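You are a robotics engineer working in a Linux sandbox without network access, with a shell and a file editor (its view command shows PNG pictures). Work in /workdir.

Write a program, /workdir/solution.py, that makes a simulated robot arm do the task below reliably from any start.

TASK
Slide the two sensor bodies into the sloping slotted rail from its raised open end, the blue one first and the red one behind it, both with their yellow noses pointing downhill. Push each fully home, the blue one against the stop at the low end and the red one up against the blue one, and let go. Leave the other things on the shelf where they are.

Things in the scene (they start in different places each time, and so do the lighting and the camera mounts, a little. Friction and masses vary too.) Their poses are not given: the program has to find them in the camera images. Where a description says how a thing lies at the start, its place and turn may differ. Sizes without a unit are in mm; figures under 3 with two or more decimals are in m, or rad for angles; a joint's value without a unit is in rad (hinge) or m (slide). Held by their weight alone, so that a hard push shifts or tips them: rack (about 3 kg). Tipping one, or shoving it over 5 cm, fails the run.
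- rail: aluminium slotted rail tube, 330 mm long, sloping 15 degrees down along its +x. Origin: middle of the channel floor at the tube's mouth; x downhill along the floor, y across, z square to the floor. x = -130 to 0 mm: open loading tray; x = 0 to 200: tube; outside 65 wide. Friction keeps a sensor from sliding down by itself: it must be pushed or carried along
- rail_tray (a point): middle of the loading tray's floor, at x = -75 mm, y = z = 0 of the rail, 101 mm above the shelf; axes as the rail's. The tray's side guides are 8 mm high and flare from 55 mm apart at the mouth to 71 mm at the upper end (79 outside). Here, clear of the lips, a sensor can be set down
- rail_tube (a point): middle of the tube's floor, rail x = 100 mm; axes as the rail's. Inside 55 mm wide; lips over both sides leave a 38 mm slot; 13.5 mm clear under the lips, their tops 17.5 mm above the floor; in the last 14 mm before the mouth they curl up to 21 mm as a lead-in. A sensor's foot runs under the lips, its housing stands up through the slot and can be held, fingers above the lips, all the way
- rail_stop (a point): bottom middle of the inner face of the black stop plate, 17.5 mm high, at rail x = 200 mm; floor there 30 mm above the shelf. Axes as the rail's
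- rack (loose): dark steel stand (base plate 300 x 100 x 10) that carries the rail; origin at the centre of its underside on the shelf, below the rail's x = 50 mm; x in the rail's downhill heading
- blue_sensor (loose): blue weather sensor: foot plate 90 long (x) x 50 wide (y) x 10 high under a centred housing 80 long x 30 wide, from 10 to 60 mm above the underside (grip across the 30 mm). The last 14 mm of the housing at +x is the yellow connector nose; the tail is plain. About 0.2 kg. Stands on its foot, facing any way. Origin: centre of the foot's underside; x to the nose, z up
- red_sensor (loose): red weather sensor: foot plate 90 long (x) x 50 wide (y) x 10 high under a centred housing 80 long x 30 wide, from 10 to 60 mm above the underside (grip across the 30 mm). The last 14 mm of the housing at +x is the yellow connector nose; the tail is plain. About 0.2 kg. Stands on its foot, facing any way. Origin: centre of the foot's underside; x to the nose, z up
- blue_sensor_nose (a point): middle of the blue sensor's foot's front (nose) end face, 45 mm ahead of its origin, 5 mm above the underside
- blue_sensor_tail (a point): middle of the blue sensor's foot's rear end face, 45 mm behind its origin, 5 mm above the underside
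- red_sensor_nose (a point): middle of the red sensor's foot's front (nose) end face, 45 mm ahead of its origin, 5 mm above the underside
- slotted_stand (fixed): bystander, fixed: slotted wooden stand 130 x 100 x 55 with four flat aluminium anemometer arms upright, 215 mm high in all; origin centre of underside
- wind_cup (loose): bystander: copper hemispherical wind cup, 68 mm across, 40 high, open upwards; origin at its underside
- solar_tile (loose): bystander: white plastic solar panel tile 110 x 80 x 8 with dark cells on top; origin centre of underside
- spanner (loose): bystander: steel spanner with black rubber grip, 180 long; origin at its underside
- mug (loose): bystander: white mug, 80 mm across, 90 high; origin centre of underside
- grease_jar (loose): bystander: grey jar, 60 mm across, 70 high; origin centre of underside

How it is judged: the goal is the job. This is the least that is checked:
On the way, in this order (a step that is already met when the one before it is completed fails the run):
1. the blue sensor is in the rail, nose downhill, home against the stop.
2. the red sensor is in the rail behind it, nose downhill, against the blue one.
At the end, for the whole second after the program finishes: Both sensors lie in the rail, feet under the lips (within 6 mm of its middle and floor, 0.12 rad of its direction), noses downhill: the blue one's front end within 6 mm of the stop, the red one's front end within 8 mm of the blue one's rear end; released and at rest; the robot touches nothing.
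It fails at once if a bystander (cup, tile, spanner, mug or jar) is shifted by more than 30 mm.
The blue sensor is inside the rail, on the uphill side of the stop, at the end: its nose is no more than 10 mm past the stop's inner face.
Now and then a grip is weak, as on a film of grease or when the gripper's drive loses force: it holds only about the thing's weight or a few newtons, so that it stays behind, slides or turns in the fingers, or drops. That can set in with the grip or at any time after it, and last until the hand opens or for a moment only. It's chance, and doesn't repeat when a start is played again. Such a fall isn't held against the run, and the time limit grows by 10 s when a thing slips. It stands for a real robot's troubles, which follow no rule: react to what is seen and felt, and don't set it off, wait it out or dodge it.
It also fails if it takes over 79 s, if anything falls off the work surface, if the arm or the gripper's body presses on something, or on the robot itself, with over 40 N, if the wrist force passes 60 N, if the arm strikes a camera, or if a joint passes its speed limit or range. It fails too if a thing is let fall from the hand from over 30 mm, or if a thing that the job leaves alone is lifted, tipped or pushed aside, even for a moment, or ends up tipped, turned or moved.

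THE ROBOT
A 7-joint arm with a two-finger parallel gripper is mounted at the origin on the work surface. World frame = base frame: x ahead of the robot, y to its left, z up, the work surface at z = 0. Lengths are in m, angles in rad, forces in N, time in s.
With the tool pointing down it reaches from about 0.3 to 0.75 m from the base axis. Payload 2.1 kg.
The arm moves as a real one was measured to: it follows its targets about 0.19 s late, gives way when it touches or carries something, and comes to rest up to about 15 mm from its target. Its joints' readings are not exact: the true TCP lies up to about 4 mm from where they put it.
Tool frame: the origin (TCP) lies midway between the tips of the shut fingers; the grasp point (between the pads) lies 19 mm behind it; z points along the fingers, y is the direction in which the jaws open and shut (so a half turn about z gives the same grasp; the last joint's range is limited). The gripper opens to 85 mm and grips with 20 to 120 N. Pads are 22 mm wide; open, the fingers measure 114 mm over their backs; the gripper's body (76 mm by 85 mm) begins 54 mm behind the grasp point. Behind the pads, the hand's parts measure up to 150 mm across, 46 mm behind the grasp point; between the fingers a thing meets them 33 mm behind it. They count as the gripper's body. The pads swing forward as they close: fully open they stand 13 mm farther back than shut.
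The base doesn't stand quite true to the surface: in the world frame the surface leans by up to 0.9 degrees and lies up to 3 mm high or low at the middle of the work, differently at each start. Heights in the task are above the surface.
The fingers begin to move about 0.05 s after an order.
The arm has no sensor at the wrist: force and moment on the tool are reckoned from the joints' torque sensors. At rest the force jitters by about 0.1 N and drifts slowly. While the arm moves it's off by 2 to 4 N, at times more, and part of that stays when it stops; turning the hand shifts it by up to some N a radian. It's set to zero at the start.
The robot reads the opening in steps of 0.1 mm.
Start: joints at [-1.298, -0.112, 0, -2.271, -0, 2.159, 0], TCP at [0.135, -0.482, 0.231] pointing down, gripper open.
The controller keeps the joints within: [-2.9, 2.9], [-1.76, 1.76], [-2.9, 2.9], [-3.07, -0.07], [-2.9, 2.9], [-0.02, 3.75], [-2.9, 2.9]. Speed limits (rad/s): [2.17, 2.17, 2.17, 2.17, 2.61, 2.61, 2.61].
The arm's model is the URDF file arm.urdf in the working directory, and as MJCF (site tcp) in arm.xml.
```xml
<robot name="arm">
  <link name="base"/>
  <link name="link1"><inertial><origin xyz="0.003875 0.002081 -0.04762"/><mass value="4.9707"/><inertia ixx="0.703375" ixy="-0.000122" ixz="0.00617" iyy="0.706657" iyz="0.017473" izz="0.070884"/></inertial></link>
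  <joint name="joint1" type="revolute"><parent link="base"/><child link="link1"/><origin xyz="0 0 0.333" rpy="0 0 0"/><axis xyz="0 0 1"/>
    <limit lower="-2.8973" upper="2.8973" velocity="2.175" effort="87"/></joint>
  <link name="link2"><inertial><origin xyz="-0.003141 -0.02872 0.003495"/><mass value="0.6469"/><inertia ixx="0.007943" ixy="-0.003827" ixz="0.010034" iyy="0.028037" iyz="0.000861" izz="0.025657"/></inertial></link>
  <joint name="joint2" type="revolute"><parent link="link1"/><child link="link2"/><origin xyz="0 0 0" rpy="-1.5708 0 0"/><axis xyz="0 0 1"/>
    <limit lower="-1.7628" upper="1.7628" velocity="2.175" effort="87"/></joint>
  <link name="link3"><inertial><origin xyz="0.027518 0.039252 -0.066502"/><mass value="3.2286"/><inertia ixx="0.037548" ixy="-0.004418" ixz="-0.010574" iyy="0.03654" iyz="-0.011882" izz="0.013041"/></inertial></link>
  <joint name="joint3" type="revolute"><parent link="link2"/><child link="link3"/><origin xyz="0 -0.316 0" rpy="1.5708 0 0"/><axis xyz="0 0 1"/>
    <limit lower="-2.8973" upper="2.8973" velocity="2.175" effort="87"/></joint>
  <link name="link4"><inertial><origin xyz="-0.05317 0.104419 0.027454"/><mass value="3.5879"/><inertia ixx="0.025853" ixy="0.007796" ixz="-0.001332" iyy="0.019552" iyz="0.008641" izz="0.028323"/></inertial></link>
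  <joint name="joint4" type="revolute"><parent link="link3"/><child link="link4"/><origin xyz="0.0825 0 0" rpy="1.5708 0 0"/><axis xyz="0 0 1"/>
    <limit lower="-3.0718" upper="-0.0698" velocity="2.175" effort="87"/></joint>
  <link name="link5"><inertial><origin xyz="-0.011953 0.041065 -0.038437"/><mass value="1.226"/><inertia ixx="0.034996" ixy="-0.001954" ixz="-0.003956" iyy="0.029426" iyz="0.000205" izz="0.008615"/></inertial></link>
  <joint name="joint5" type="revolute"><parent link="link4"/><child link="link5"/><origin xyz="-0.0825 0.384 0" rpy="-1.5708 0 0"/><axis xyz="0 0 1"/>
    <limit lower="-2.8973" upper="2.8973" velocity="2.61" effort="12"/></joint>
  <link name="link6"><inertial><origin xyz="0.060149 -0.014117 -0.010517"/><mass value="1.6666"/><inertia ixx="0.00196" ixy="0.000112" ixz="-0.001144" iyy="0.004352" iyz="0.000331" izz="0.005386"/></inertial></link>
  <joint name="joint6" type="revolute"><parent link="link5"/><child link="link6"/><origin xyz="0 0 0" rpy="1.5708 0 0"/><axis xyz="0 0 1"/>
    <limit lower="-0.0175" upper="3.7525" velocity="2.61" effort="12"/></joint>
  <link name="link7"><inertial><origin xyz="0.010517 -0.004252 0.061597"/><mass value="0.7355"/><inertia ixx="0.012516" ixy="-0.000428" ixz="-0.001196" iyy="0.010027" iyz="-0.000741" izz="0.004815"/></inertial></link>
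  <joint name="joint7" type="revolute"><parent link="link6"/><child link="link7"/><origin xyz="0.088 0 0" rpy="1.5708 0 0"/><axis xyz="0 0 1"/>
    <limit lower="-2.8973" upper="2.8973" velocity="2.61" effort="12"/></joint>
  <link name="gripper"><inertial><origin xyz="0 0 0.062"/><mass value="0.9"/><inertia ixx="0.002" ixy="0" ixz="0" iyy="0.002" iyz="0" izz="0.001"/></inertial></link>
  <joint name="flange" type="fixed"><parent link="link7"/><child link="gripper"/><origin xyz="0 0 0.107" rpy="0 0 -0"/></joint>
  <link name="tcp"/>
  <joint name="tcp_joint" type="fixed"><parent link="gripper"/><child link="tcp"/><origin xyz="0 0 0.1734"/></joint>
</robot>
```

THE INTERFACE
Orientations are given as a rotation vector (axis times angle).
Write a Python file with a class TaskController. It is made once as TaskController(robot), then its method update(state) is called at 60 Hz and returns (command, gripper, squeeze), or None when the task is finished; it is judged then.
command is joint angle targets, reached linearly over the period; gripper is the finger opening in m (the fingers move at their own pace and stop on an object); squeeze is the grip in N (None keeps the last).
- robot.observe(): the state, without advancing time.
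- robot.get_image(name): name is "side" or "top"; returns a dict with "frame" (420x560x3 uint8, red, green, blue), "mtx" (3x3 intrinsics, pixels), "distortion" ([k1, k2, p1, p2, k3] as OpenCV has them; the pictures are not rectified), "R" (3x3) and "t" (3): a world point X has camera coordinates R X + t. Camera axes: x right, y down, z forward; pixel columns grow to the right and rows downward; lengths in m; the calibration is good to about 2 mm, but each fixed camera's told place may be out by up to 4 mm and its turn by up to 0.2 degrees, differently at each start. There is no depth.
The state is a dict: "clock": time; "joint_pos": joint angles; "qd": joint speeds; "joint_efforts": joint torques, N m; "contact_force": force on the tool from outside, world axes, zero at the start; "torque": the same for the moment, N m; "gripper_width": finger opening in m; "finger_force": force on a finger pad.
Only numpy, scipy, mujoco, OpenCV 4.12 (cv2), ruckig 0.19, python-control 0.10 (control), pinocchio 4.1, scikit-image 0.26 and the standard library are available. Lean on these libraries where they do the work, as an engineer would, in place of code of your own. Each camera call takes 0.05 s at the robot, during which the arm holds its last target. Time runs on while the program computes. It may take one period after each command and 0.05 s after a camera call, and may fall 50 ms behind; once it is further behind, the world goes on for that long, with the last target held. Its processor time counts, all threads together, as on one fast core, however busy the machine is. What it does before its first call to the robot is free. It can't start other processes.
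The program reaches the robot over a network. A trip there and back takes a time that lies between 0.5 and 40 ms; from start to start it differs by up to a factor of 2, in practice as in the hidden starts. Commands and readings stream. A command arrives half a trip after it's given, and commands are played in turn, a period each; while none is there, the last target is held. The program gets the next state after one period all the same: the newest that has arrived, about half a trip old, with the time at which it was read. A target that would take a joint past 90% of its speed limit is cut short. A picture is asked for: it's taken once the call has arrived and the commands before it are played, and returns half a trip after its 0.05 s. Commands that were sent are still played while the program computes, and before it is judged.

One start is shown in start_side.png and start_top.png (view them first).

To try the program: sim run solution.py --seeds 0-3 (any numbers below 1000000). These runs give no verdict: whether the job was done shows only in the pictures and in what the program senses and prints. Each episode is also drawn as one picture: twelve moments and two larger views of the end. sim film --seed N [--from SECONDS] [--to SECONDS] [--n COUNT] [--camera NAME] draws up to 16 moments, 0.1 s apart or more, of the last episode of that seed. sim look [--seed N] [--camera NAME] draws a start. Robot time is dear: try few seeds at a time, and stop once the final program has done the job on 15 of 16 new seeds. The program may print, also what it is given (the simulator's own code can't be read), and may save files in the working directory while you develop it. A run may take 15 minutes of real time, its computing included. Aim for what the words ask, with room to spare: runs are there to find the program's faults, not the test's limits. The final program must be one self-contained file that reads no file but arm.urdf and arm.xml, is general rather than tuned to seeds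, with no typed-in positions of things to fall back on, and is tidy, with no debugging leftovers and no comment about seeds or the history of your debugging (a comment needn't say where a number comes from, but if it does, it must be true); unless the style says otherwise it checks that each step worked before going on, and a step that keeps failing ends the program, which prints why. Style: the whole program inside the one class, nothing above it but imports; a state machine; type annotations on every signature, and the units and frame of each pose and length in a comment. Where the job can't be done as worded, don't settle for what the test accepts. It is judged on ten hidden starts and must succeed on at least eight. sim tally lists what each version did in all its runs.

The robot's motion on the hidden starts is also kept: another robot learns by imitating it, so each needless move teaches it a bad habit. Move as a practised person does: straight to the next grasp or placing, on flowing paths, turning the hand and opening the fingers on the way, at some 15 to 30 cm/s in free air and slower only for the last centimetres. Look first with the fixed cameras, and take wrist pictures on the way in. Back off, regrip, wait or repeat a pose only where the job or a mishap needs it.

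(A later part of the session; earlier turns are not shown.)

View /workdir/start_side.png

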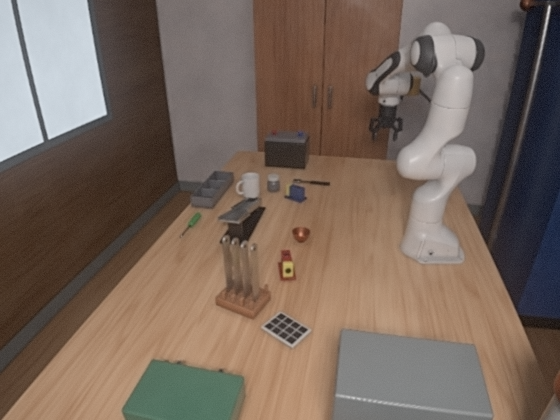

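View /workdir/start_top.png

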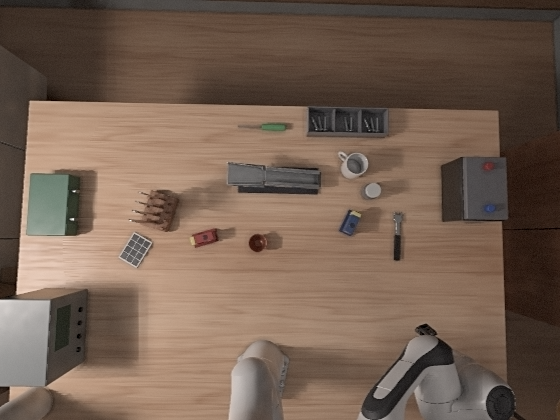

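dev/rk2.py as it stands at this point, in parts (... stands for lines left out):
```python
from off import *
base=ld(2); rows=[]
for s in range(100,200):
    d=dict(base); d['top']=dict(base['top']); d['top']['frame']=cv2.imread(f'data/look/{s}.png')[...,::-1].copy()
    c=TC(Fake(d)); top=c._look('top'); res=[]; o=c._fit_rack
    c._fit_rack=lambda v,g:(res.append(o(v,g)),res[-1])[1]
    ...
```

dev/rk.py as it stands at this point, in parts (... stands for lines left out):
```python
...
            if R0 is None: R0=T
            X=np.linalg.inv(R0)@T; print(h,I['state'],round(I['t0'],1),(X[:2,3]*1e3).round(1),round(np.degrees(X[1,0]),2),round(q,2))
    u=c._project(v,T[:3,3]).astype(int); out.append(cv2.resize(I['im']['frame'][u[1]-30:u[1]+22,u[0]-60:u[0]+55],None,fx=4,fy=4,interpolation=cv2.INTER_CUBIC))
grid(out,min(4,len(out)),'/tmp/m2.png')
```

```bash
cd /workdir; cp solution.py dev/v1.py; cat > solution.py <<'E'
from collections import deque
from types import SimpleNamespace
from typing import Any, Callable, Generator, Optional, Sequence

import cv2
import mujoco
import numpy as np
from scipy import ndimage, optimize, signal
from scipy.spatial.transform import Rotation
from skimage.feature import peak_local_max


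class TaskController:
    """Slides the blue and then the red sensor down the slotted rail.

    A state machine. Each state is a generator that yields once per control period and returns the
    name of the next state:

        survey -> reach -> grasp -> carry -> place -> slide -> release -> reach (next) | inspect

    `inspect` looks at both sensors afresh, and finishes or sends the arm to the first one that is
    not home. Mishaps lead there too: by `set_down` if the sensor has shifted in the fingers, by
    `back_off` if it has caught at the tube's mouth. A grip that feels weak is renewed by `regrip`,
    and a sensor found lying on its side is put on its foot again by `stand_up`.

    Units are m, rad, s and N unless stated. Frames:
        world   the robot's base frame
        rack    middle of the base plate's underside; x in the downhill heading, z up
        rail    middle of the floor at the tube's mouth; x downhill, z square to the floor
        sensor  middle of the foot's underside; x to the nose, z up
    A "pose" is a 4x4 matrix, in the world frame unless stated. A "hand" is the TCP's
    (x, y, z, yaw, pitch, roll) in the world frame, the fingers pointing down at zero pitch and roll.
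    """

    DT = 1 / 60  # s
    ORDER = ("blue", "red")
    MAX_TRIES = 5  # grasps per sensor

    # The things
    SLOPE = np.radians(15)  # rad
    STOP_X = 0.200  # m, rail frame: the stop's inner face
    LIPS_Z = 0.0175  # m, rail frame: the lips' tops
    FOOT_LENGTH = 0.090  # m along the sensor's x
    FOOT_HEIGHT = 0.010  # m along the sensor's z
    HOUSING_WIDTH = 0.030  # m along the sensor's y
    LYING_ROLL = np.pi / 2 + np.arctan(10 / 50)  # rad, resting on the edges of foot and housing
    SENSOR_WEIGHT = 2.0  # N

    # The handling
    GRIP_HEIGHT = 0.031  # m, sensor frame: the TCP's z, which keeps the fingers above the lips
    HOVER = 0.060  # m, rail frame: the foot's z on arriving over the tray
    TRAVEL_HEIGHT = 0.175  # m above the surface: a TCP this high clears all but the stand
    FINGER_GAP = 0.014  # m between each open pad and the thing to be gripped
    SQUEEZE = 70.0  # N
    FAST, LIFT, SLIDE, GENTLE, CREEP = 0.28, 0.22, 0.14, 0.075, 0.03  # m/s
    TURN_RATE = 1.55  # rad/s

    # The arm's own servo, fitted to logged motion: a spring and a damper on each joint and on the
    # flange (world frame: three translations, three rotations), joint friction, and a delay.
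    JOINT_SPRING = np.array([40.0, 30, 50, 25, 35, 25, 10])  # N m/rad
    JOINT_DAMPER = np.array([4.7, 7.4, 5, 5.5, 3.8, 2, 1.1])  # N m s/rad
    FLANGE_SPRING = np.array([400.0, 400, 400, 15, 15, 15])  # N/m, N m/rad
    FLANGE_DAMPER = np.array([37.0, 37, 37, 2, 2, 2])  # N s/m, N m s/rad
    JOINT_FRICTION = np.array([0.67, 0.95, 0.5, 0.75, 0.87, 0.78, 0.37])  # N m
    JOINT_BIAS = np.array([0.2, -0.33, -0.25, -0.37, 0.08, -0.11, 0.03])  # N m
    DELAY = 0.11  # s

    # Vision
    CELL = 0.008  # m, world frame: the pitch of the search grid
    BOX_FACES = np.array([[0, 1, 3, 2], [4, 6, 7, 5], [0, 4, 5, 1],  # corner numbers of `_box`,
                          [2, 3, 7, 6], [0, 2, 6, 4], [1, 5, 7, 3]])  # opposite faces in pairs

    def __init__(self, robot: Any) -> None:
        cv2.setNumThreads(1)
        self.robot = robot
        self.model = mujoco.MjModel.from_xml_path("arm.xml")
        self.data = mujoco.MjData(self.model)
        self.grid = np.dstack(np.meshgrid(  # m, world (x, y) of the search grid's cells
            np.arange(0.1, 0.9, self.CELL), np.arange(-0.65, 0.65, self.CELL), indexing="ij"))
        self.in_reach = np.abs(np.linalg.norm(self.grid, axis=2) - 0.53) < 0.26
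        self.rail_in_rack = self._pose(  # the rail's pose in the rack frame
            [-0.05 * np.cos(self.SLOPE), 0, 0.03 + self.STOP_X * np.sin(self.SLOPE)], 0, self.SLOPE)

        # What is known of the scene
        self.camera_shift = {"top": np.zeros(3), "side": np.zeros(3)}  # m, world frame
        self.rack = np.eye(4)  # pose
        self.stand = np.zeros(2)  # m, world (x, y) of the slotted stand's middle
        self.room = np.zeros(self.in_reach.shape)  # m of bare surface around each grid cell
        self.sensors: dict[str, np.ndarray] = {}  # poses of the sensors that are not in the hand
        self.felt_home: set[str] = set()  # the sensors that were felt to reach their stop

        # The job in hand
        self.colour = self.ORDER[0]
        self.tries = dict.fromkeys(self.ORDER, 0)
        self.after_grasp = "carry"
        self.grip = np.eye(4)  # pose in the sensor frame: the TCP, z back along the fingers
        self.grip_width = self.HOUSING_WIDTH  # m between the pads when they hold
        self.facing = 1  # +1 if the tool's x points to the sensor's nose, -1 if to its tail
        self.aim = np.zeros(3)  # m, rail frame: the held sensor as seen, less as the joints say
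        self.opening = self.HOUSING_WIDTH + 2 * self.FINGER_GAP  # m between the pads, as ordered
        self.loaded = False  # the hand bears a sensor's weight
        self.compliant = False  # in contact, so position errors are not fought

        # The motion: its present reference, and the hand's coming steps, one row per period
        self.now = robot.observe()
        self.q_ref = np.array(self.now["joint_pos"])  # rad
        self.qd_ref = np.zeros(7)  # rad/s
        self.hand = self._hand_of(self._tcp(self.q_ref))
        self.plan = np.zeros((0, 6))
        self.plan_tail = 0  # periods at the plan's end that the next move may overlap
        self.friction = np.zeros(7)  # N m being fed forward
        self.history = deque([np.r_[self.now["clock"], self.q_ref, self.hand]], maxlen=30)
        self.forces = deque([np.zeros(3)] * 36, maxlen=36)  # N, world frame: the last readings

        self.states = {
            "survey": self._survey, "reach": self._reach, "grasp": self._grasp,
            "carry": self._carry, "place": self._place, "slide": self._slide,
            "release": self._release, "inspect": self._inspect, "regrip": self._regrip,
            "set_down": self._set_down, "back_off": self._back_off, "stand_up": self._stand_up,
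        }
        self.state = "survey"
        self.running = self._survey()

    def update(self, state: dict[str, Any]) -> Optional[tuple[np.ndarray, float, float]]:
        self.now = state
        self.forces.append(np.array(state["contact_force"]))
        while self.state in self.states:
            try:
                next(self.running)
                return self._servo(), self.opening, self.SQUEEZE
            except StopIteration as end:
                self.state = end.value
                if self.state in self.states:
                    self.running = self.states[self.state]()
        return None

    # ---------------------------------------------------------------------------------- states

    def _survey(self) -> Generator[None, None, str]:
        """Finds the rail, both sensors and the stand before the arm moves."""
        top, side = self._look("top"), self._look("side")
        rack = self._find_rack(top)
        if rack is None:
            return self._give_up("the rail cannot be found")
        self._reconcile(top, side, rack)
        for colour in self.ORDER:
            if not self._find_sensor(colour, top):
                return self._give_up(f"the {colour} sensor cannot be found")
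        self._map_obstacles(top)
        yield
        return "reach"

    def _reach(self) -> Generator[None, None, str]:
        """Brings the open fingers down around the sensor."""
        self.felt_home.discard(self.colour)
        target, self.opening = self._plan_grasp(self.sensors[self.colour])
        back = np.r_[self._pose(target[:3], *target[3:])[:3, 2], 0, 0, 0]
        above = target + back * max(self._travel_z() - target[2], 0.06)
        self._move([*self._route(above), (target + 0.025 * back, self.LIFT), (target, 0.09)], 0.6)
        while len(self.plan) > 3:
            if np.linalg.norm(self._felt()) > 12:
                return self._mishap("the hand met something on its way", "inspect")
            yield
        return "grasp"

    def _grasp(self) -> Generator[None, None, str]:
        """Closes the fingers, and checks the width and the force of the grip."""
        self.sensors.pop(self.colour, None)
        self.opening, self.compliant = 0.0, True
        deadline = self.now["clock"] + 0.7
        yield
        while self.now["clock"] < deadline and self.now["finger_force"] < 0.7 * self.SQUEEZE:
            yield
        if abs(self.now["gripper_width"] - self.grip_width) > 0.005:
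            return self._mishap("the fingers missed it", "inspect")
        if self.now["finger_force"] < 0.5 * self.SQUEEZE:
            return self._mishap("the grip feels weak", "regrip")
        self.loaded = True
        return self.after_grasp

    def _carry(self) -> Generator[None, None, str]:
        """Lifts the sensor and takes it over the tray, turning it nose downhill on the way."""
        self.aim = np.zeros(3)
        self._lift_and_go(self._hand_in_rail(self._landing_x(), self.HOVER))
        if not (yield from self._hold_until(26)):
            return self._mishap("it slipped out of the fingers", "inspect")
        return "place"

    def _place(self) -> Generator[None, None, str]:
        """Lowers the sensor between the tray's guides, correcting the aim by the side camera."""
        x, arriving = self._landing_x(), len(self.plan)
        self._move([(self._hand_in_rail(x, 0.008), self.GENTLE),
                    (self._hand_in_rail(x, -0.0005), 0.04)], 0.3, overlap=arriving)
        if not (yield from self._hold_until(len(self.plan) - arriving + 3)):
            return self._mishap("it slipped out of the fingers", "inspect")
        if not (yield from self._correct_aim()):
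            return self._mishap("it has shifted in the fingers", "set_down")
        if not (yield from self._hold_until(18)):
            return self._mishap("it slipped out of the fingers", "inspect")
        return "slide"

    def _slide(self) -> Generator[None, None, str]:
        """Pushes the sensor down the rail until it is felt to stop."""
        self.compliant = True
        home, start = self._home_x(self.colour), self._goal()
        x = self._in_rail(start[:3])[0]
        downhill = np.r_[self._rail()[:3, 0], 0, 0, 0]
        stages = [(-0.035, self.GENTLE), (home - 0.018, self.SLIDE),  # up to which rail x, m,
                  (max(home + 0.025, x + 0.015), self.CREEP)]  # at which speed
        self._move([(start + (to - x) * downhill, speed) for to, speed in stages if to > x], 0.3)
        lags: deque[float] = deque(maxlen=9)  # m along the rail by which the hand trails its plan
        while len(self.plan):
            yield
            x = self._in_rail(self._tcp(self.now["joint_pos"])[:3, 3])[0]
            lags.append(self._in_rail(self._due()[1][:3])[0] - x)
            resistance = -self._felt() @ downhill[:3]
            if not self._holding():
                return self._mishap("it stayed behind in the rail", "inspect")
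            if x > home - 0.015 and lags[-1] - lags[0] > 0.003 and resistance > 2:
                self._halt()
                return "release"
            if (lags[-1] > 0.012 and resistance > 5) or lags[-1] > 0.025:
                return self._mishap("it jammed", "back_off" if x < -0.03 else "inspect")
        return self._mishap("it was not felt to reach its stop", "inspect")

    def _release(self) -> Generator[None, None, str]:
        """Lets go of a sensor that is home and turns to the next."""
        self.felt_home.add(self.colour)
        self.sensors[self.colour] = self._rail() @ self._pose([self._home_x(self.colour), 0, 0])
        if not (yield from self._let_go()):
            return self._give_up("the fingers do not open")
        waiting = [colour for colour in self.ORDER if colour not in self.felt_home]
        return self._try(waiting[0], "reach") if waiting else "inspect"

    def _inspect(self) -> Generator[None, None, str]:
        """Withdraws from the top camera's line of sight and decides what is left to do."""
        if not (yield from self._let_go()):
            return self._give_up("the fingers do not open")
        away = self._goal()
        radius = np.linalg.norm(away[:2])  # m from the base axis
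        away[:2] *= np.clip(radius - 0.18, 0.30, 0.42) / radius
        away[3:] = self._turned_for_wrist(away, np.clip(self._wrist_angle(away), -2.5, 2.5)), 0, 0
        self._move(self._route(away), 0.6)
        while len(self.plan):
            yield
        top, side = self._look("top"), self._look("side")
        self.rack = self._fit_rack(top, self.rack)[0]
        for colour in sorted(self.ORDER, key=lambda name: name in self.sensors):
            if not self._find_sensor(colour, top, None if colour in self.felt_home else side):
                return self._give_up(f"the {colour} sensor cannot be found standing or lying in reach")
        for colour in self.ORDER:
            if not self._is_home(colour):
                return self._try(colour, "reach")
        print("Both sensors are home.")
        return "done"

    def _regrip(self) -> Generator[None, None, str]:
        """Opens the fingers a little, to close them anew."""
        if not (yield from self._open(self.grip_width + 0.012)):
            return self._give_up("the fingers do not open")
        return self._try(self.colour, "grasp")

    def _set_down(self) -> Generator[None, None, str]:
        """Lowers the held sensor until it touches the tray, so that it can be let go."""
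        yield from self._lower_to(self._hand_in_rail(self._landing_x(), -0.008))
        return "inspect"

    def _back_off(self) -> Generator[None, None, str]:
        """Draws a sensor that caught at the mouth back to where the tray is wide."""
        self._move([(self._hand_in_rail(-0.08, -0.002), self.GENTLE)], 0.3)
        yield from self._hold_until(0)
        self._halt()
        return "inspect"

    def _stand_up(self) -> Generator[None, None, str]:
        """Takes a fallen sensor, held by its foot's rim, to a bare spot and tips it on its foot."""
        upper = np.sign(self.grip[1, 3])  # +1 if the sensor's +y side is the upper one
        x, y = self._bare_spot(upper * self.facing)
        heading = np.arctan2(y, x) + np.pi * (self.facing < 0)
        lean = upper * np.radians(28)  # from here its weight brings it down on its foot
        edge = self._pose([x, y, self.rack[2, 3]], heading, 0, lean)  # the foot's lower edge
        landed = self._hand_on(edge @ self._pose([0, upper * 0.025, 0]), self.facing)
        up = np.eye(6)[2]
        self._lift_and_go(np.r_[landed[:2], self._travel_z(), landed[3:]])
        self._move([(landed + 0.015 * up, 0.15)], 0.6)
        if not (yield from self._hold_until(0)):
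            return self._mishap("it slipped out of the fingers", "inspect")
        yield from self._lower_to(landed - 0.012 * up)
        if not (yield from self._open(self.grip_width + 0.012)):
            return self._give_up("the fingers do not open")
        back = np.r_[self._pose(landed[:3], *landed[3:])[:3, 2], 0, 0, 0]
        self._move([(self._goal() + 0.07 * back, 0.1)], 0.3)
        return "inspect"

    # ------------------------------------------------------------------ steps shared by states

    def _try(self, colour: str, next_state: str) -> str:
        """Starts another attempt on a sensor, unless there have been too many."""
        self.colour = colour
        self.tries[colour] += 1
        if self.tries[colour] > self.MAX_TRIES:
            return self._give_up(f"the {colour} sensor is not home after {self.MAX_TRIES} tries")
        return next_state

    def _mishap(self, reason: str, next_state: str) -> str:
        print(f"{self.now['clock']:.1f} s, {self.colour} sensor: {reason}.")
        self._halt()
        return next_state

    @staticmethod
    def _give_up(reason: str) -> str:
        print(f"Giving up: {reason}.")
        return "failed"

    def _holding(self) -> bool:
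        return self.now["gripper_width"] > self.grip_width - 0.005

    def _felt(self) -> np.ndarray:
        """The part of the force on the tool that is new in the last half second, N, world frame."""
        readings = np.array(self.forces)
        return np.median(readings[-5:], axis=0) - np.median(readings[:12], axis=0)

    def _hold_until(self, periods_left: int) -> Generator[None, None, bool]:
        """Follows the plan until so much of it is left; False if the sensor is lost before."""
        while len(self.plan) > periods_left and self._holding():
            yield
        return self._holding()

    def _lift_and_go(self, target: np.ndarray) -> None:
        """Plans a lift to the height of a hand, rounding into the way there."""
        self.compliant = False
        lifted = self._goal()
        lifted[2] = max(target[2], lifted[2] + 0.03)
        self._move([(lifted, self.LIFT)], 0.6)
        self._move(self._route(target), 0.6)

    def _lower_to(self, limit: np.ndarray) -> Generator[None, None, None]:
        """Creeps down towards a hand until the held sensor is felt to touch."""
        self._move([(limit, self.CREEP)], 0.3)
        while len(self.plan) and self._holding() and self._felt()[2] < 3.5:
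            yield
        self.compliant = True
        self._halt()

    def _open(self, opening: float) -> Generator[None, None, bool]:
        """Opens the fingers to a width, m; tells whether they came free of the sensor."""
        while self.compliant and len(self.plan) > 6:  # ease off first, or the arm springs forward
            yield
        self.opening, self.loaded, self.compliant = opening, False, False
        deadline = self.now["clock"] + 1.5
        while self.now["gripper_width"] < self.grip_width + 0.008:
            if self.now["clock"] > deadline:
                return False
            yield
        return True

    def _let_go(self) -> Generator[None, None, bool]:
        """Opens the fingers and plans to lift them clear; tells whether they opened."""
        opened = yield from self._open(max(self.opening, self.grip_width + 2 * self.FINGER_GAP))
        lifted = self._goal()
        lifted[2] = max(lifted[2], self._travel_z() + 0.01)
        self._move([(lifted, self.LIFT)], 0.6)
        return opened

    def _correct_aim(self) -> Generator[None, None, bool]:
        """Shifts the plan by what the side camera shows of the held sensor.

        Tells whether the sensor still sits in the fingers as it was gripped.
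        """
        side = self._look("side")
        q = self.now["joint_pos"] - 0.05 * self.now["qd"]  # rad, when the picture was taken
        pads = self._tcp(q) @ self._pose([0, 0, -0.015], np.pi * (self.facing < 0), 0, np.pi)
        in_pads = self._pose([0, 0, -0.015 - self.GRIP_HEIGHT])  # the sensor's pose in `pads`
        misfit = self._sensor_misfit(side, self.colour, pads @ in_pads, held=True)
        straight, cost = self._fit(lambda pose: misfit(pose @ in_pads), pads, [1, 2], 0.03, 0.1)
        if cost > 0.6 * self._cost(misfit(None), 0.1):
            return False
        self.aim = self._in_rail(straight[:3, 3]) - self._in_rail(pads[:3, 3])
        self._nudge(-self._rail()[:3, :3] @ self.aim, 0.3)
        yield
        sagging = straight @ self._pose([0, 0, 0], 0, -self.SLOPE / 2)
        free, free_cost = self._fit(lambda pose: misfit(pose @ in_pads), sagging, [1, 2, 4], 0.03,
                                    0.1, scan=False)
        turned = abs(free[:3, 0] @ straight[:3, 2]) > np.radians(5) and free_cost < 0.94 * cost
        return not turned and np.linalg.norm(self.aim) < 0.016

    # -------------------------------------------------------------------------------- geometry

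    @staticmethod
    def _pose(point: Sequence[float], yaw: float = 0, pitch: float = 0,
              roll: float = 0) -> np.ndarray:
        pose = np.eye(4)
        pose[:3, :3] = Rotation.from_euler("ZYX", [yaw, pitch, roll]).as_matrix()
        pose[:3, 3] = point
        return pose

    @staticmethod
    def _apply(pose: np.ndarray, points: np.ndarray) -> np.ndarray:
        return points @ pose[:3, :3].T + pose[:3, 3]

    @staticmethod
    def _hand_of(tcp: np.ndarray) -> np.ndarray:
        """The hand at a pose of the tool frame."""
        return np.r_[tcp[:3, 3], Rotation.from_matrix(tcp[:3, :3] * [1, -1, -1]).as_euler("ZYX")]

    @staticmethod
    def _wrist_angle(hand: np.ndarray) -> np.ndarray:
        """Roughly the last joint's angle at a hand (or at each column of hands), rad."""
        return np.arctan2(hand[1], hand[0]) - hand[3]

    @staticmethod
    def _turned_for_wrist(hand: np.ndarray, wrist_angle: float) -> float:
        """The yaw, rad, that gives the last joint about that angle at a hand's place."""
        return np.arctan2(hand[1], hand[0]) - wrist_angle

    def _rail(self) -> np.ndarray:
        """The rail's pose."""
        return self.rack @ self.rail_in_rack

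    def _in_rail(self, point: np.ndarray) -> np.ndarray:
        """A world point in the rail frame, m."""
        return self._apply(np.linalg.inv(self._rail()), point)

    def _travel_z(self) -> float:
        """World z, m, of the TCP on its way between places."""
        return self.rack[2, 3] + self.TRAVEL_HEIGHT

    def _home_x(self, colour: str) -> float:
        """Rail x, m, of a sensor's origin when it is home."""
        return self.STOP_X - (self.ORDER.index(colour) + 0.5) * self.FOOT_LENGTH

    def _landing_x(self) -> float:
        """Rail x, m, to lower a sensor at: far up, where the tray is wide, if the stand allows."""
        room = np.linalg.norm(self._apply(self._rail(), np.array([-0.1, 0, 0]))[:2] - self.stand)
        return float(np.interp(room, [0.09, 0.12], [-0.08, -0.1]))

    def _in_channel(self, sensor: np.ndarray) -> bool:
        """Whether a sensor's pose is on the rail's floor, nose downhill, ready to be pushed."""
        local = np.linalg.inv(self._rail()) @ sensor
        x, y, z = local[:3, 3]
        lined_up = min(local[0, 0], local[2, 2]) > 0.99
        return -0.115 < x < self.STOP_X and abs(y) < 0.006 and abs(z) < 0.008 and lined_up

    def _is_home(self, colour: str) -> bool:
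        """Whether a sensor is seen to be home; by sight alone it must seem all the way there."""
        sensor = self.sensors[colour]
        short = self._home_x(colour) - self._in_rail(sensor[:3, 3])[0]
        return self._in_channel(sensor) and short < (0.006 if colour in self.felt_home else 0.002)

    def _hand_on(self, sensor: np.ndarray, facing: int) -> np.ndarray:
        """The hand that holds a sensor at a pose, with the last joint within half a turn."""
        flip = self._pose([0, 0, 0], np.pi * (facing < 0), 0, np.pi)
        hand = self._hand_of(sensor @ self.grip @ flip)
        hand[3] += 2 * np.pi * np.round(self._wrist_angle(hand) / (2 * np.pi))
        return hand

    def _hand_in_rail(self, x: float, z: float) -> np.ndarray:
        """The hand that puts the held sensor's origin at (x, 0, z) of the rail frame, m."""
        return self._hand_on(self._rail() @ self._pose([x, 0, z] - self.aim), self.facing)

    def _plan_grasp(self, sensor: np.ndarray) -> tuple[np.ndarray, float]:
        """Chooses the grip for a sensor's pose and what follows it; returns hand and opening, m."""
        self.grip, self.grip_width = self._pose([0, 0, self.GRIP_HEIGHT]), self.HOUSING_WIDTH
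        aside = 0.0
        if sensor[2, 2] < 0.5:  # on its side: pinch the rim of the foot that sticks up
            upper = np.sign(sensor[2, 1])
            self.grip = self._pose([0, upper * 0.014, self.FOOT_HEIGHT / 2], 0, 0, -upper * np.pi / 2)
            self.grip_width, self.after_grasp = self.FOOT_HEIGHT, "stand_up"
            sensor = self._pose([0, 0, -0.005]) @ sensor  # so that a finger rests on the housing
        elif self._in_channel(sensor):
            sensor = self._rail() @ self._pose([self._in_rail(sensor[:3, 3])[0], -self.aim[1], 0])
            self.after_grasp = "slide"
        else:
            aside = self._room_for_hand(sensor)
            sensor, self.after_grasp = sensor @ self._pose([0, aside, 0]), "carry"

        def effort(facing: int) -> float:
            hand, tray = self._hand_on(sensor, facing), self._hand_on(self._rail(), facing)
            knob = hand[:2] + 0.07 * np.array([np.cos(hand[3] - np.pi / 4), np.sin(hand[3] - np.pi / 4)])
            return (abs(hand[3] - self._goal()[3]) + abs(tray[3] - hand[3])
                    + 100 * max(abs(self._wrist_angle(hand)) - 2.6, 0)
                    + 100 * max(0.095 - np.linalg.norm(knob - self.stand), 0))  # on the last link

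        self.facing = min((1, -1), key=effort)
        opening = self.grip_width + 2 * max(self.FINGER_GAP, abs(aside) + 0.01)
        return self._hand_on(sensor, self.facing), opening

    def _room_for_hand(self, sensor: np.ndarray) -> float:
        """How far off centre, m along the sensor's y, to grip so that the knuckles pass the tray.

        The closing fingers draw the sensor over by that much.
        """
        rim = np.array([[x, y, 0] for x in np.arange(-0.13, 0.07, 0.01) for y in (-0.04, 0, 0.04)])
        x, y, _ = self._apply(np.linalg.inv(sensor) @ self._rail(), rim[rim[:, 0] < 0.06]).T
        if np.hypot(x, y).min() < 0.045:  # it stands on the rail, so the knuckles are above that
            return 0.0

        def crowding(aside: float) -> float:
            gaps = np.hypot(np.maximum(np.abs(x) - 0.025, 0), np.abs(y - aside) - 0.05) - 0.025
            return max(0.012 - gaps[np.abs(y - aside) > 0.03].min(initial=1), 0) + 0.1 * abs(aside)

        return min(np.linspace(-0.016, 0.016, 9), key=crowding)

    def _bare_spot(self, side: float) -> np.ndarray:
        """World (x, y), m, of a near spot with room for the hand to lean to the left (+1) or right."""
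        radius = np.linalg.norm(self.grid, axis=2)
        wrist = self.grid + 0.18 * side * self.grid[..., ::-1] * [-1, 1] / radius[..., None]
        cells = np.moveaxis((wrist - self.grid[0, 0]) / self.CELL, 2, 0)
        room = np.minimum(self.room, ndimage.map_coordinates(self.room, cells, order=1))
        score = 20 * np.minimum(room, 0.11) - np.linalg.norm(self.grid - self.hand[:2], axis=2)
        usable = (radius > 0.42) & (radius < 0.6)
        return self.grid[usable][score[usable].argmax()]

    def _route(self, target: np.ndarray) -> list[tuple[np.ndarray, float]]:
        """Legs to a hand, bowed sideways as far as the stand and the robot's own base require."""
        start = self._goal()
        share = np.linspace(0, 1, 21)[:, None]
        line = start + share * (target - start)
        across = np.r_[start[1] - target[1], target[0] - start[0], 0, 0, 0, 0]

        def cost(path: np.ndarray) -> float:
            to_stand = np.linalg.norm(path[:, :2] - self.stand, axis=1)
            to_base = np.linalg.norm(path[:, :2], axis=1)
            intrusion = np.maximum(0.17 - to_stand, 0) ** 2 + np.maximum(0.38 - to_base, 0) ** 2
            length = np.linalg.norm(np.diff(path[:, :3], axis=0), axis=1).sum()
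            return length + 150 * intrusion.mean()

        bows = (line + 4 * share * (1 - share) * bow * across for bow in np.linspace(-0.4, 0.4, 33))
        return [(hand, self.FAST) for hand in min(bows, key=cost)[1:]]

    # ---------------------------------------------------------------------------------- motion

    def _goal(self) -> np.ndarray:
        """The hand at which the plan ends."""
        return self.hand + self.plan.sum(axis=0)

    def _move(self, legs: list[tuple[np.ndarray, float]], blend: float,
              overlap: Optional[int] = None) -> None:
        """Adds straight legs (hand, m/s) to the plan, their corners rounded over `blend` s."""
        hands = np.array([self._goal()] + [hand for hand, _ in legs])
        steps = np.diff(hands, axis=0)
        turns = np.abs(np.c_[np.diff(self._wrist_angle(hands.T)), 2 * steps[:, 4:]]).max(axis=1)
        lengths = np.linalg.norm(steps[:, :3], axis=1)
        spans = np.maximum(lengths / [speed for _, speed in legs], turns / self.TURN_RATE)
        times = np.r_[0, np.cumsum(spans)]
        ticks = np.arange(0, times[-1] + 1.5 * self.DT, self.DT)
        path = np.column_stack([np.interp(ticks, times, column) for column in hands.T])
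        bell = self._bell(blend)
        overlap = min(self.plan_tail, len(bell)) if overlap is None else overlap
        self._superpose(signal.convolve(np.diff(path, axis=0), bell, method="direct"),
                        max(len(self.plan) - overlap, 0))
        self.plan_tail = len(bell)

    def _nudge(self, shift: np.ndarray, duration: float) -> None:
        """Shifts the rest of the plan by a world vector, m, starting now."""
        self._superpose(self._bell(duration) * np.r_[shift, 0, 0, 0], 0)

    def _halt(self) -> None:
        """Drops the plan and brakes smoothly; in contact, also stops pressing."""
        self.plan = self.plan[:1] * np.linspace(1, 0, 3 if self.compliant else 12)[:, None]
        self.plan_tail = 0
        if self.compliant:
            self._nudge(self._tcp(self.now["joint_pos"])[:3, 3] - self._goal()[:3], 0.25)

    def _bell(self, duration: float) -> np.ndarray:
        """A column of smoothly rising and falling weights, one per period, that sum to one."""
        window = signal.windows.hann(round(duration / self.DT) + 2)[1:-1, None]
        return window / window.sum()

    def _superpose(self, steps: np.ndarray, first: int) -> None:
        missing = max(first + len(steps) - len(self.plan), 0)
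        self.plan = np.pad(self.plan, ((0, missing), (0, 0)))
        self.plan[first:first + len(steps)] += steps

    def _tcp(self, q: np.ndarray) -> np.ndarray:
        """The tool frame's pose at joint angles q; leaves the model in that posture."""
        self.data.qpos[:] = q
        mujoco.mj_fwdPosition(self.model, self.data)
        pose = np.eye(4)
        pose[:3, :3], pose[:3, 3] = self.data.site_xmat[0].reshape(3, 3), self.data.site_xpos[0]
        return pose

    def _due(self) -> tuple[np.ndarray, np.ndarray]:
        """The joint angles and the hand that the delayed arm should have reached by now."""
        clocks, *columns = np.array(self.history).T
        due = np.array([np.interp(self.now["clock"] - self.DELAY, clocks, c) for c in columns])
        return due[:7], due[7:]

    def _servo(self) -> np.ndarray:
        """Advances the plan one period; returns the joint targets that make the arm follow it."""
        if len(self.plan):
            self.hand, self.plan = self.hand + self.plan[0], self.plan[1:]
        wanted = self._pose(self.hand[:3], *self.hand[3:5], self.hand[5] + np.pi)
        q, jac, flange_jac = self.q_ref, np.zeros((6, 7)), np.zeros((6, 7))
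        for _ in range(2):
            tcp = self._tcp(q)
            mujoco.mj_jacSite(self.model, self.data, jac[:3], jac[3:], 0)
            turn = Rotation.from_matrix(wanted[:3, :3] @ tcp[:3, :3].T).as_rotvec()
            elbow_up = -0.02 * q[2] * np.eye(7)[2]
            twist = np.r_[wanted[:3, 3] - tcp[:3, 3], turn] - jac @ elbow_up
            q = q + elbow_up + np.linalg.lstsq(jac, twist, rcond=1e-3)[0]
        qd = (q - self.q_ref) / self.DT
        qdd = np.clip((qd - self.qd_ref) / self.DT, -8, 8)
        self.q_ref, self.qd_ref = q, qd
        self.history.append(np.r_[self.now["clock"], q, self.hand])

        # The arm's servo is a soft spring: offset its target by the torque that the motion needs.
        flange = self.model.body("gripper").id
        mujoco.mj_jacBody(self.model, self.data, flange_jac[:3], flange_jac[3:], flange)
        spring = np.diag(self.JOINT_SPRING) + flange_jac.T * self.FLANGE_SPRING @ flange_jac
        damper = np.diag(self.JOINT_DAMPER) + flange_jac.T * self.FLANGE_DAMPER @ flange_jac
        error = np.zeros(7) if self.compliant else self._due()[0] - self.now["joint_pos"]
        friction = 0.95 * self.JOINT_FRICTION * np.tanh((qd + 2 * error) / 0.012) + self.JOINT_BIAS
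        self.friction += 0.4 * (friction - self.friction)
        torque = np.zeros(7)
        mujoco.mj_mulM(self.model, self.data, torque, qdd)
        torque += damper @ qd + self.friction + self.loaded * self.SENSOR_WEIGHT * jac[2]
        return q + np.linalg.solve(spring, torque) + 0.4 * np.clip(error, -0.03, 0.03)

    # ------------------------------------------------------------------------ vision: the tools

    def _look(self, camera: str) -> SimpleNamespace:
        """Takes a picture and splits it into three maps, scaled to the bare wooden surface.

        light  brightness
        wood   colourfulness along the wood's hue: zero on metal, negative on blue
        paint  colourfulness across it: zero on wood, shadow and metal alike, positive on the
               sensors' bodies, negative on their yellow noses
        """
        image = self.robot.get_image(camera)
        self.now = self.robot.observe()
        rotation = np.array(image["R"])
        view = SimpleNamespace(  # eye: the camera's place in the world frame, m
            rotation=rotation, eye=self.camera_shift[camera] - rotation.T @ image["t"],
            matrix=np.array(image["mtx"]), distortion=np.array(image["distortion"], float))
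        frame = image["frame"].astype(np.float32)
        light = cv2.cvtColor(frame, cv2.COLOR_RGB2GRAY)
        a, b = frame[..., 0] - frame[..., 1], frame[..., 1] - frame[..., 2]
        pixels = self._project(view, np.pad(self.grid[self.in_reach][::7], ((0, 0), (0, 1))))
        surface = tuple(np.clip(pixels[:, ::-1], 0, np.array(light.shape) - 1).astype(int).T)
        light0, a0, b0 = (np.median(channel[surface]) for channel in (light, a, b))
        view.light = light / light0
        view.wood = (a * a0 + b * b0) / (a0 * a0 + b0 * b0)
        view.paint = (a * b0 - b * a0) / (a0 * a0 + b0 * b0)
        whiteness = cv2.blur(view.light, (3, 3)) - view.wood
        white = (whiteness[surface] > 0.5) & (np.abs(view.wood[surface]) < 0.35)
        if white.any():  # take out the lamps' colour cast
            view.paint -= whiteness * np.median(view.paint[surface][white] / whiteness[surface][white])
        return view

    @staticmethod
    def _project(view: SimpleNamespace, points: np.ndarray) -> np.ndarray:
        """Pixel (column, row) of world points, m."""
        local = (points.reshape(-1, 3) - view.eye) @ view.rotation.T
        pixels = cv2.projectPoints(local, np.zeros(3), np.zeros(3), view.matrix, view.distortion)[0]
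        return pixels.reshape(*points.shape[:-1], 2)

    def _plan_view(self, view: SimpleNamespace, image: np.ndarray, height: float) -> np.ndarray:
        """Resamples a map onto the search grid, laid at a height above the surface, m."""
        points = np.dstack([self.grid, np.full(self.in_reach.shape, self.rack[2, 3] + height)])
        pixels = self._project(view, points).astype(np.float32)
        return cv2.remap(image.astype(np.float32), pixels, None, cv2.INTER_LINEAR)

    def _find_rectangle(self, plan: np.ndarray, length: float, width: float) -> np.ndarray:
        """World (x, y, yaw) of the length x width patch, m, that stands out most in a plan view."""
        half = int(length / 2 / self.CELL) + 6
        x, y = np.mgrid[-half:half + 1, -half:half + 1] * self.CELL
        matches = []
        for yaw in np.linspace(0, np.pi, 36, endpoint=False):
            outside = np.maximum(np.abs(x * np.cos(yaw) + y * np.sin(yaw)) - length / 2,
                                 np.abs(y * np.cos(yaw) - x * np.sin(yaw)) - width / 2) / self.CELL
            patch = np.clip(0.5 - outside, 0, 1)
            border = np.clip(2.5 - outside, 0, 1) - patch
            template = (patch / patch.sum() - border / border.sum()).astype(np.float32)
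            score = cv2.matchTemplate(np.pad(plan, half), template, cv2.TM_CCORR)[self.in_reach]
            matches.append((score.max(), *self.grid[self.in_reach][score.argmax()], yaw))
        return np.array(max(matches)[1:])

    @staticmethod
    def _box(x: Sequence[float], y: Sequence[float], z: Sequence[float]) -> np.ndarray:
        """The corners, m, of a box whose spans are given in mm."""
        return np.array([[a, b, c] for a in sorted(x) for b in sorted(y) for c in sorted(z)]) / 1000

    def _window(self, view: SimpleNamespace, points: np.ndarray) -> tuple[slice, slice]:
        """The picture's rows and columns around some world points, m."""
        pixels = self._project(view, points).reshape(-1, 2)
        size = np.array(view.light.shape[::-1])
        low = np.clip(pixels.min(axis=0) - 7, 0, size - 8).astype(int)
        high = np.clip(pixels.max(axis=0) + 8, low + 8, size).astype(int)
        return slice(low[1], high[1]), slice(low[0], high[0])

    @staticmethod
    def _coloured(view: SimpleNamespace, window: tuple[slice, slice]) -> np.ndarray:
        """Marks a window's pixels on and just around brightly coloured things."""
        strong = np.hypot(view.paint[window], np.minimum(view.wood[window], 0)) > 0.25
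        strong = cv2.medianBlur(np.uint8(strong), 3)
        return cv2.dilate(strong, cv2.getStructuringElement(cv2.MORPH_ELLIPSE, (7, 7)))

    def _render(self, view: SimpleNamespace, boxes: np.ndarray,
                window: tuple[slice, slice]) -> np.ndarray:
        """How much of each pixel each box's three near faces cover, blurred as the camera blurs.

        `boxes` holds world corners, m, the farthest box first.
        """
        rows, cols = np.mgrid[window]
        quads = self._project(view, boxes)[:, self.BOX_FACES]
        inward = (np.roll(quads, -1, axis=2) - quads)[..., ::-1] * [1, -1]
        area = (inward * quads).sum(axis=(2, 3)).reshape(-1, 3, 2)  # negative if facing the camera
        near = np.arange(len(boxes))[:, None], area.argmin(axis=2) + [0, 2, 4]
        inward = inward[near] / (np.linalg.norm(inward[near], axis=3, keepdims=True) + 1e-9)
        offsets = 0.5 - (inward * quads[near]).sum(axis=3, keepdims=True)
        lines = np.concatenate([inward, offsets], axis=3).reshape(-1, 3).astype(np.float32)
        pixels = np.array([cols.ravel(), rows.ravel(), np.ones(rows.size)], np.float32)
        inside = np.clip(lines @ pixels, 0, 1).reshape(-1, 3, 4, rows.size)
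        cover = np.maximum(inside[:, :, :2] + inside[:, :, 2:] - 1, 0).prod(axis=2)
        cover[area.min(axis=2) >= 0] = 0
        unhidden = np.ones(rows.size, np.float32)
        for faces in cover[::-1]:
            left = np.maximum(1 - faces.sum(axis=0), 0)
            faces *= unhidden
            unhidden *= left
        return cv2.GaussianBlur(cover.reshape(-1, *rows.shape).transpose(1, 2, 0).copy(), (0, 0), 1.3)

    @staticmethod
    def _cost(misfit: np.ndarray, noise: float) -> float:
        """A sum of squares up to the noise level, and of magnitudes beyond it."""
        return float(np.sum(np.hypot(misfit, noise) - noise))

    def _fit(self, misfit: Callable[[np.ndarray], np.ndarray], guess: np.ndarray, free: list[int],
             turn: float, noise: float, scan: bool = True) -> tuple[np.ndarray, float]:
        """Refines the `free` ones of a pose's own (x, y, z, yaw, pitch, roll); also gives the cost.

        `turn` is the angle, rad, that changes the picture about as much as a shift of 1 mm.
        """
        steps = np.diag([0.001, 0.001, 0.001, turn, turn, turn])[:, free]
        origin = np.full(len(free), 100.0)  # makes the solver's relative steps even

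        def placed(values: np.ndarray) -> np.ndarray:
            change = steps @ (values - origin)
            return guess @ self._pose(change[:3], *change[3:])

        start = origin
        for axis in np.eye(len(free))[::-1] if scan else []:
            start = min((start + offset * axis for offset in (0, -7, 7)),
                        key=lambda values: self._cost(misfit(placed(values)), noise))
        fit = optimize.least_squares(
            lambda values: misfit(placed(values)), start, diff_step=0.003, loss="soft_l1",
            f_scale=noise, xtol=1e-3, ftol=1e-3, max_nfev=12)
        return placed(fit.x), self._cost(fit.fun, noise)

    # ----------------------------------------------------------------------- vision: the things

    def _fit_rack(self, view: SimpleNamespace, guess: np.ndarray) -> tuple[np.ndarray, float]:
        """Refines the rack's pose on its edges; also returns the share of them that it explains."""
        near = np.sign(self._apply(np.linalg.inv(guess), view.eye)[1]) or 1.0
        parts = [self._box((200, 206), (-32.5, 32.5), (-4, 17.5)),  # mm, rail frame: stop
                 self._box((0, 200), (-32.5, 32.5), (-4, 0)),  # tube floor
                 self._box((-130, 0), (-39.5, 39.5), (-4, 0))]  # tray floor
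        for side in (-near, near):  # lips and flared guides
            guide = self._box((-130, 0), (27.5 * side, 31.5 * side), (0, 8))
            guide[:4, 1] += 0.008 * side
            parts += [self._box((0, 200), (19 * side, 32.5 * side), (0, 17.5)), guide]
        boxes = np.array([self._box((-150, 150), (-50, 50), (0, 10)),  # mm, rack frame: base plate
                          self._box((-120, -95), (-23, 23), (10, 94)),  # post
                          *self._apply(self.rail_in_rack, np.array(parts))])
        window = self._window(view, self._apply(guess, boxes))
        plain = self._coloured(view, window) == 0

        def edges(image: np.ndarray) -> np.ndarray:
            return (image - cv2.blur(image, (7, 7)))[plain]

        seen = edges(np.dstack([cv2.GaussianBlur(view.light[window], (0, 0), 1.1), view.wood[window]]))

        def misfit(pose: np.ndarray) -> np.ndarray:
            faces = edges(self._render(view, self._apply(pose, boxes), window))
            shades = np.linalg.solve(faces.T @ faces + 0.05 * np.eye(faces.shape[1]), faces.T @ seen)
            return (seen - faces @ shades).ravel()

        rack, cost = self._fit(misfit, guess, [0, 1, 3], 0.008, 0.05)
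        return rack, 1 - cost / self._cost(seen, 0.05)

    def _find_rack(self, top: SimpleNamespace) -> Optional[np.ndarray]:
        """The rack's pose as the top camera sees it."""
        grey = np.clip(2.5 * (0.65 - top.wood / np.maximum(top.light, 0.4)), 0, 1)
        x, y, yaw = self._find_rectangle(self._plan_view(top, grey, 0.05), 0.335, 0.1)
        overhang = self._pose([0.02, 0, 0])  # m, rack frame: the tray reaches past the base plate
        rack, explained = max((self._fit_rack(top, self._pose([x, y, 0], heading) @ overhang)
                               for heading in (yaw, yaw - np.pi)), key=lambda fit: fit[1])
        return rack if explained > 0.3 else None

    def _reconcile(self, top: SimpleNamespace, side: SimpleNamespace, rack: np.ndarray) -> None:
        """Triangulates the tray, and shifts both cameras so that they agree on where it is."""
        tray = self._apply(self.rail_in_rack, np.array([-0.05, 0, 0]))  # m, rack frame
        seen = [self._apply(pose, tray) for pose in (rack, self._fit_rack(side, rack)[0])]
        weight = np.diag([0, 0, 2.0])  # the surface's height is known better than the cameras' aim
        moment = weight @ seen[0]
        for view, point in zip((top, side), seen):
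            ray = (point - view.eye) / np.linalg.norm(point - view.eye)
            across = np.eye(3) - np.outer(ray, ray)
            weight, moment = weight + across, moment + across @ point
        agreed = np.linalg.solve(weight, moment)
        self.camera_shift = {"top": agreed - seen[0], "side": agreed - seen[1]}
        top.eye = top.eye + self.camera_shift["top"]
        self.rack = self._pose(self.camera_shift["top"]) @ rack

    def _map_obstacles(self, top: SimpleNamespace) -> None:
        """Finds the slotted stand, a busy brown patch, and measures the bare surface."""
        detail = cv2.blur(np.abs(top.light - cv2.blur(top.light, (5, 5))), (3, 3))
        busy = np.clip(detail / 0.04 - 0.5, 0, 1)
        brown = np.clip(14 * top.paint / np.maximum(top.wood, 0.3) - 0.5, 0, 1)
        wooden = ndimage.minimum_filter(top.wood, 5) > 0.3
        plan = self._plan_view(top, (busy + brown) * wooden, 0.045)
        for sensor in self.sensors.values():
            plan[np.linalg.norm(self.grid - sensor[:2, 3], axis=2) < 0.06] = 0
        self.stand = self._find_rectangle(plan, 0.135, 0.105)[:2]
        bare = wooden & (detail < 0.06) & (np.abs(top.paint) < 0.2)
        self.room = self.CELL * ndimage.distance_transform_edt(self._plan_view(top, bare, 0) > 0.5)

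    def _sensor_boxes(self, view: SimpleNamespace,
                      sensor: np.ndarray) -> tuple[np.ndarray, np.ndarray]:
        """A sensor's three boxes (sensor frame, m), farthest first, and the sign of their paint."""
        eye = self._apply(np.linalg.inv(sensor), view.eye)
        under_lips = self._in_channel(sensor) and self._in_rail(sensor[:3, 3])[0] > 0
        foot = self._box((-45, 45), (-19, 19) if under_lips else (-25, 25), (0, 10)), 1
        body = self._box((-40, 26), (-15, 15), (10, 60)), 1
        nose = self._box((26, 40), (-15, 15), (10, 60)), -1
        parts = [body, nose] if eye[0] > 0.026 else [nose, body]
        parts = [foot, *parts] if eye[2] > self.FOOT_HEIGHT else [*parts, foot]
        return np.array([box for box, _ in parts]), np.array([sign for _, sign in parts])

    def _sensor_misfit(self, view: SimpleNamespace, colour: str, guess: np.ndarray,
                       held: bool = False) -> Callable[[Optional[np.ndarray]], np.ndarray]:
        """Returns a function that compares the picture with a sensor drawn at a pose near `guess`.

        Given None, it draws the scene without that sensor. Each face's colour is fitted. The other
        sensor is drawn too if it shows close by, and so is the near finger if the sensor is held.
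        """
        boxes, groups = self._sensor_boxes(view, guess)
        window = self._window(view, self._apply(guess, boxes))
        farther, nearer = [], []
        for name, other in self.sensors.items():
            origins = np.array([other[:3, 3], guess[:3, 3]])
            if name != colour and np.linalg.norm(np.subtract(*self._project(view, origins))) < 40:
                other_boxes, signs = self._sensor_boxes(view, other)
                if np.argmin(np.linalg.norm(origins - view.eye, axis=1)) == 0:
                    nearer, groups = [*self._apply(other, other_boxes)], np.r_[groups, 2 * signs]
                else:
                    farther, groups = [*self._apply(other, other_boxes)], np.r_[2 * signs, groups]
        if held:
            side = np.sign(self._apply(np.linalg.inv(guess), view.eye)[1]) or 1.0
            nearer.append(self._apply(guess, self._box((-11, 11), (15 * side, 25 * side), (32, 90))))
        groups = np.repeat(groups, 3)  # the faces of one group are of much the same colour
        alike = np.equal.outer(groups, groups)
        evenness = 1.5 * (1.001 * np.eye(len(groups)) - alike / alike.sum(axis=1))

        weights = np.array([1, 0.3])  # of paint and wood
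        seen = np.dstack([view.paint[window], view.wood[window]]).reshape(-1, 2) * weights
        behind = cv2.inpaint(np.uint8(np.clip(100 * view.wood[window] + 50, 0, 255)),
                             self._coloured(view, window), 2, cv2.INPAINT_TELEA)
        behind = np.outer(behind / 100 - 0.5, weights * [0, 1])

        def misfit(pose: Optional[np.ndarray]) -> np.ndarray:
            own = self._apply(guess, 0 * boxes) if pose is None else self._apply(pose, boxes)
            cover = self._render(view, np.array([*farther, *own, *nearer]), window).reshape(len(seen), -1)
            faces, bare = cover[:, :len(groups)], seen - behind * (1 - cover.sum(axis=1, keepdims=True))
            shades = np.linalg.solve(faces.T @ faces + evenness, faces.T @ bare)
            shades[shades[:, 0] * groups < 0, 0] = 0
            return (bare - faces @ shades).ravel()

        return misfit

    def _sensor_guesses(self, colour: str, top: SimpleNamespace,
                        fallen: bool) -> list[tuple[np.ndarray, np.ndarray]]:
        """The ways in which a sensor might rest on or near patches of its colour.

        Each is the pose of a frame on its support, under its middle, and its pose in that frame.
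        """
        body = np.clip(-top.wood if colour == "blue" else top.paint * (top.wood > 0.3), 0, 1.5)
        plan = self._plan_view(top, body, 0.04) * self.in_reach
        postures = []
        for roll in (0, self.LYING_ROLL, -self.LYING_ROLL) if fallen else (0,):
            rolled = self._pose([0, 0, 0], 0, 0, roll)
            rim = self._apply(rolled, self._box((-45, 45), (-25, 25), (0, 10)))  # m, rolled foot
            postures.append(self._pose([0.006, -0.025 * rolled[1, 2], -rim[:, 2].min()]) @ rolled)
        guesses = []
        for cell in peak_local_max(cv2.blur(plan, (5, 5)), 7, threshold_rel=0.6, num_peaks=3):
            near = np.linalg.norm(self.grid - self.grid[tuple(cell)], axis=2) < 0.05
            points, weights = self.grid[near], plan[near] ** 2
            axis = np.linalg.eigh(np.cov(points.T, aweights=weights))[1][:, 1]
            ray = np.r_[np.average(points, axis=0, weights=weights), self.rack[2, 3] + 0.04] - top.eye

            def under(support: np.ndarray) -> np.ndarray:
                """The support's (x, y, 0), m, beneath the patch."""
                eye, way = self._apply(np.linalg.inv(support), top.eye), ray @ support[:3, :3]
                return (eye + way * (0.04 - eye[2]) / way[2]) * [1, 1, 0]

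            supports = [self._pose([0, 0, self.rack[2, 3]])]
            x, y, _ = under(self._rail())
            if -0.135 < x < self.STOP_X and abs(y) < 0.04:
                lips = self._rail() @ self._pose([0, 0, self.LIPS_Z])
                supports = [self._rail(), lips] if fallen and x > -0.03 else [self._rail()]
            for support in supports:
                along = np.r_[axis, 0] @ support[:3, :3]
                for yaw in np.arctan2(along[1], along[0]) + np.array([0, np.pi]):
                    guesses += [(support @ self._pose(under(support), yaw), rest) for rest in postures]
        return guesses

    def _nose_contrast(self, top: SimpleNamespace, sensor: np.ndarray) -> float:
        """How much brighter the top of a sensor's nose is than the top of its body."""
        middle = np.array([0, 0, 0.035]) + sensor[2, :3] * [0, 0.015, 0.025]  # m, sensor frame
        points = self._apply(sensor, middle + np.outer([0.033, 0.015, -0.03], [1, 0, 0]))
        nose, *body = ndimage.map_coordinates(top.light, self._project(top, points).T[::-1], order=1)
        return nose - np.mean(body)

    def _find_sensor(self, colour: str, top: SimpleNamespace,
                     side: Optional[SimpleNamespace] = None) -> bool:
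        """Updates a sensor's pose. With a side view, it may have fallen over or onto the lips."""
        found = []
        for guess, rest in self._sensor_guesses(colour, top, fallen=side is not None):
            misfit = self._sensor_misfit(top, colour, guess @ rest)
            frame, cost = self._fit(lambda pose: misfit(pose @ rest), guess, [0, 1, 3], 0.03, 0.1)
            gain, sensor = self._cost(misfit(None), 0.1) - cost, frame @ rest
            if side is not None:
                misfit = self._sensor_misfit(side, colour, sensor)
                gain += self._cost(misfit(None), 0.1) - self._cost(misfit(sensor), 0.1)
            if self._nose_contrast(top, sensor) > 0.15:
                found.append((gain, sensor))
        if found:
            self.sensors[colour] = max(found, key=lambda candidate: candidate[0])[1]
        return bool(found)
E
python3 - <<'E'
s=open('/workdir/solution.py').read()
s=s.replace("""        self._map_obstacles(top)
        yield
        return "reach"
""","""        self._map_obstacles(top)
        yield
        return self._try(self.ORDER[0], "reach")
""")
open('/workdir/solution.py','w').write(s)
E
cd dev; cat > det.py <<'E'
from off import *
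from multiprocessing import Pool
base=ld(2)
def one(s):
    if s<100: d=ld(s)
    else:
        d=dict(base); d['top']=dict(base['top']); d['top']['frame']=cv2.imread(f'data/look/{s}.png')[...,::-1].copy()
    c=TC(Fake(d)); t=time.process_time(); top=c._look('top'); res=[]; o=c._fit_rack
    c._fit_rack=lambda v,g:(res.append(o(v,g)),res[-1])[1]
    c.rack=c._find_rack(top); row=[s,res[1][1],res[1][1]-res[0][1]]
    for n in c.ORDER:
        H=[]
        for g,rest in c._sensor_guesses(n,top,False):
            m=c._sensor_misfit(top,n,g@rest); f,co=c._fit(lambda p:m(p@rest),g,[0,1,3],.03,.1); H.append((c._cost(m(None),.1)-co,c._nose_contrast(top,f@rest)))
        H.sort(reverse=True); ok=[h for h in H if h[1]>.15]
        row+=[H[0][0],H[0][1],H[1][0]/H[0][0],max(h[1] for h in H[1:]),len(H)]; c._find_sensor(n,top)
    c._map_obstacles(top); row+=[time.process_time()-t]+[c._room_for_hand(T) for T in c.sensors.values()]
    S=[c._apply(c._pose([*c.stand,0]),c._box((-4,4),(-4,4),(0,215))),c._apply(c._rail(),c._box((-130,0),(-40,40),(0,1)))]+[c._apply(T,c._box((-45,60),(-25,25),(0,1))) for T in c.sensors.values()]
    im=draw(c,top,d['top']['frame'],S,(95,130,395,290),1); cv2.putText(im,str(s),(5,15),0,.5,(255,255,0),1)
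    return row,im
if __name__=='__main__':
    r=Pool(4).map(one,list(range(24))+list(range(100,200))); R=np.array([x[0] for x in r])
    for k,n in enumerate('rack rackmargin bgain bnose bratio bothernose bn rgain rnose rratio rothernose rn t'.split(),1):
        i=np.argsort(R[:,k]); print(n,[(int(R[j,0]),round(float(R[j,k]),2)) for j in (*i[:3],*i[-3:])])
    print(R[abs(R[:,-2:]).max(1)>0][:,[0,-2,-1]])
    grid([x[1] for x in r[:64]],6); grid([x[1] for x in r[64:]],6,'/tmp/m2.png')
E
OMP_NUM_THREADS=1 python3 det.py
```

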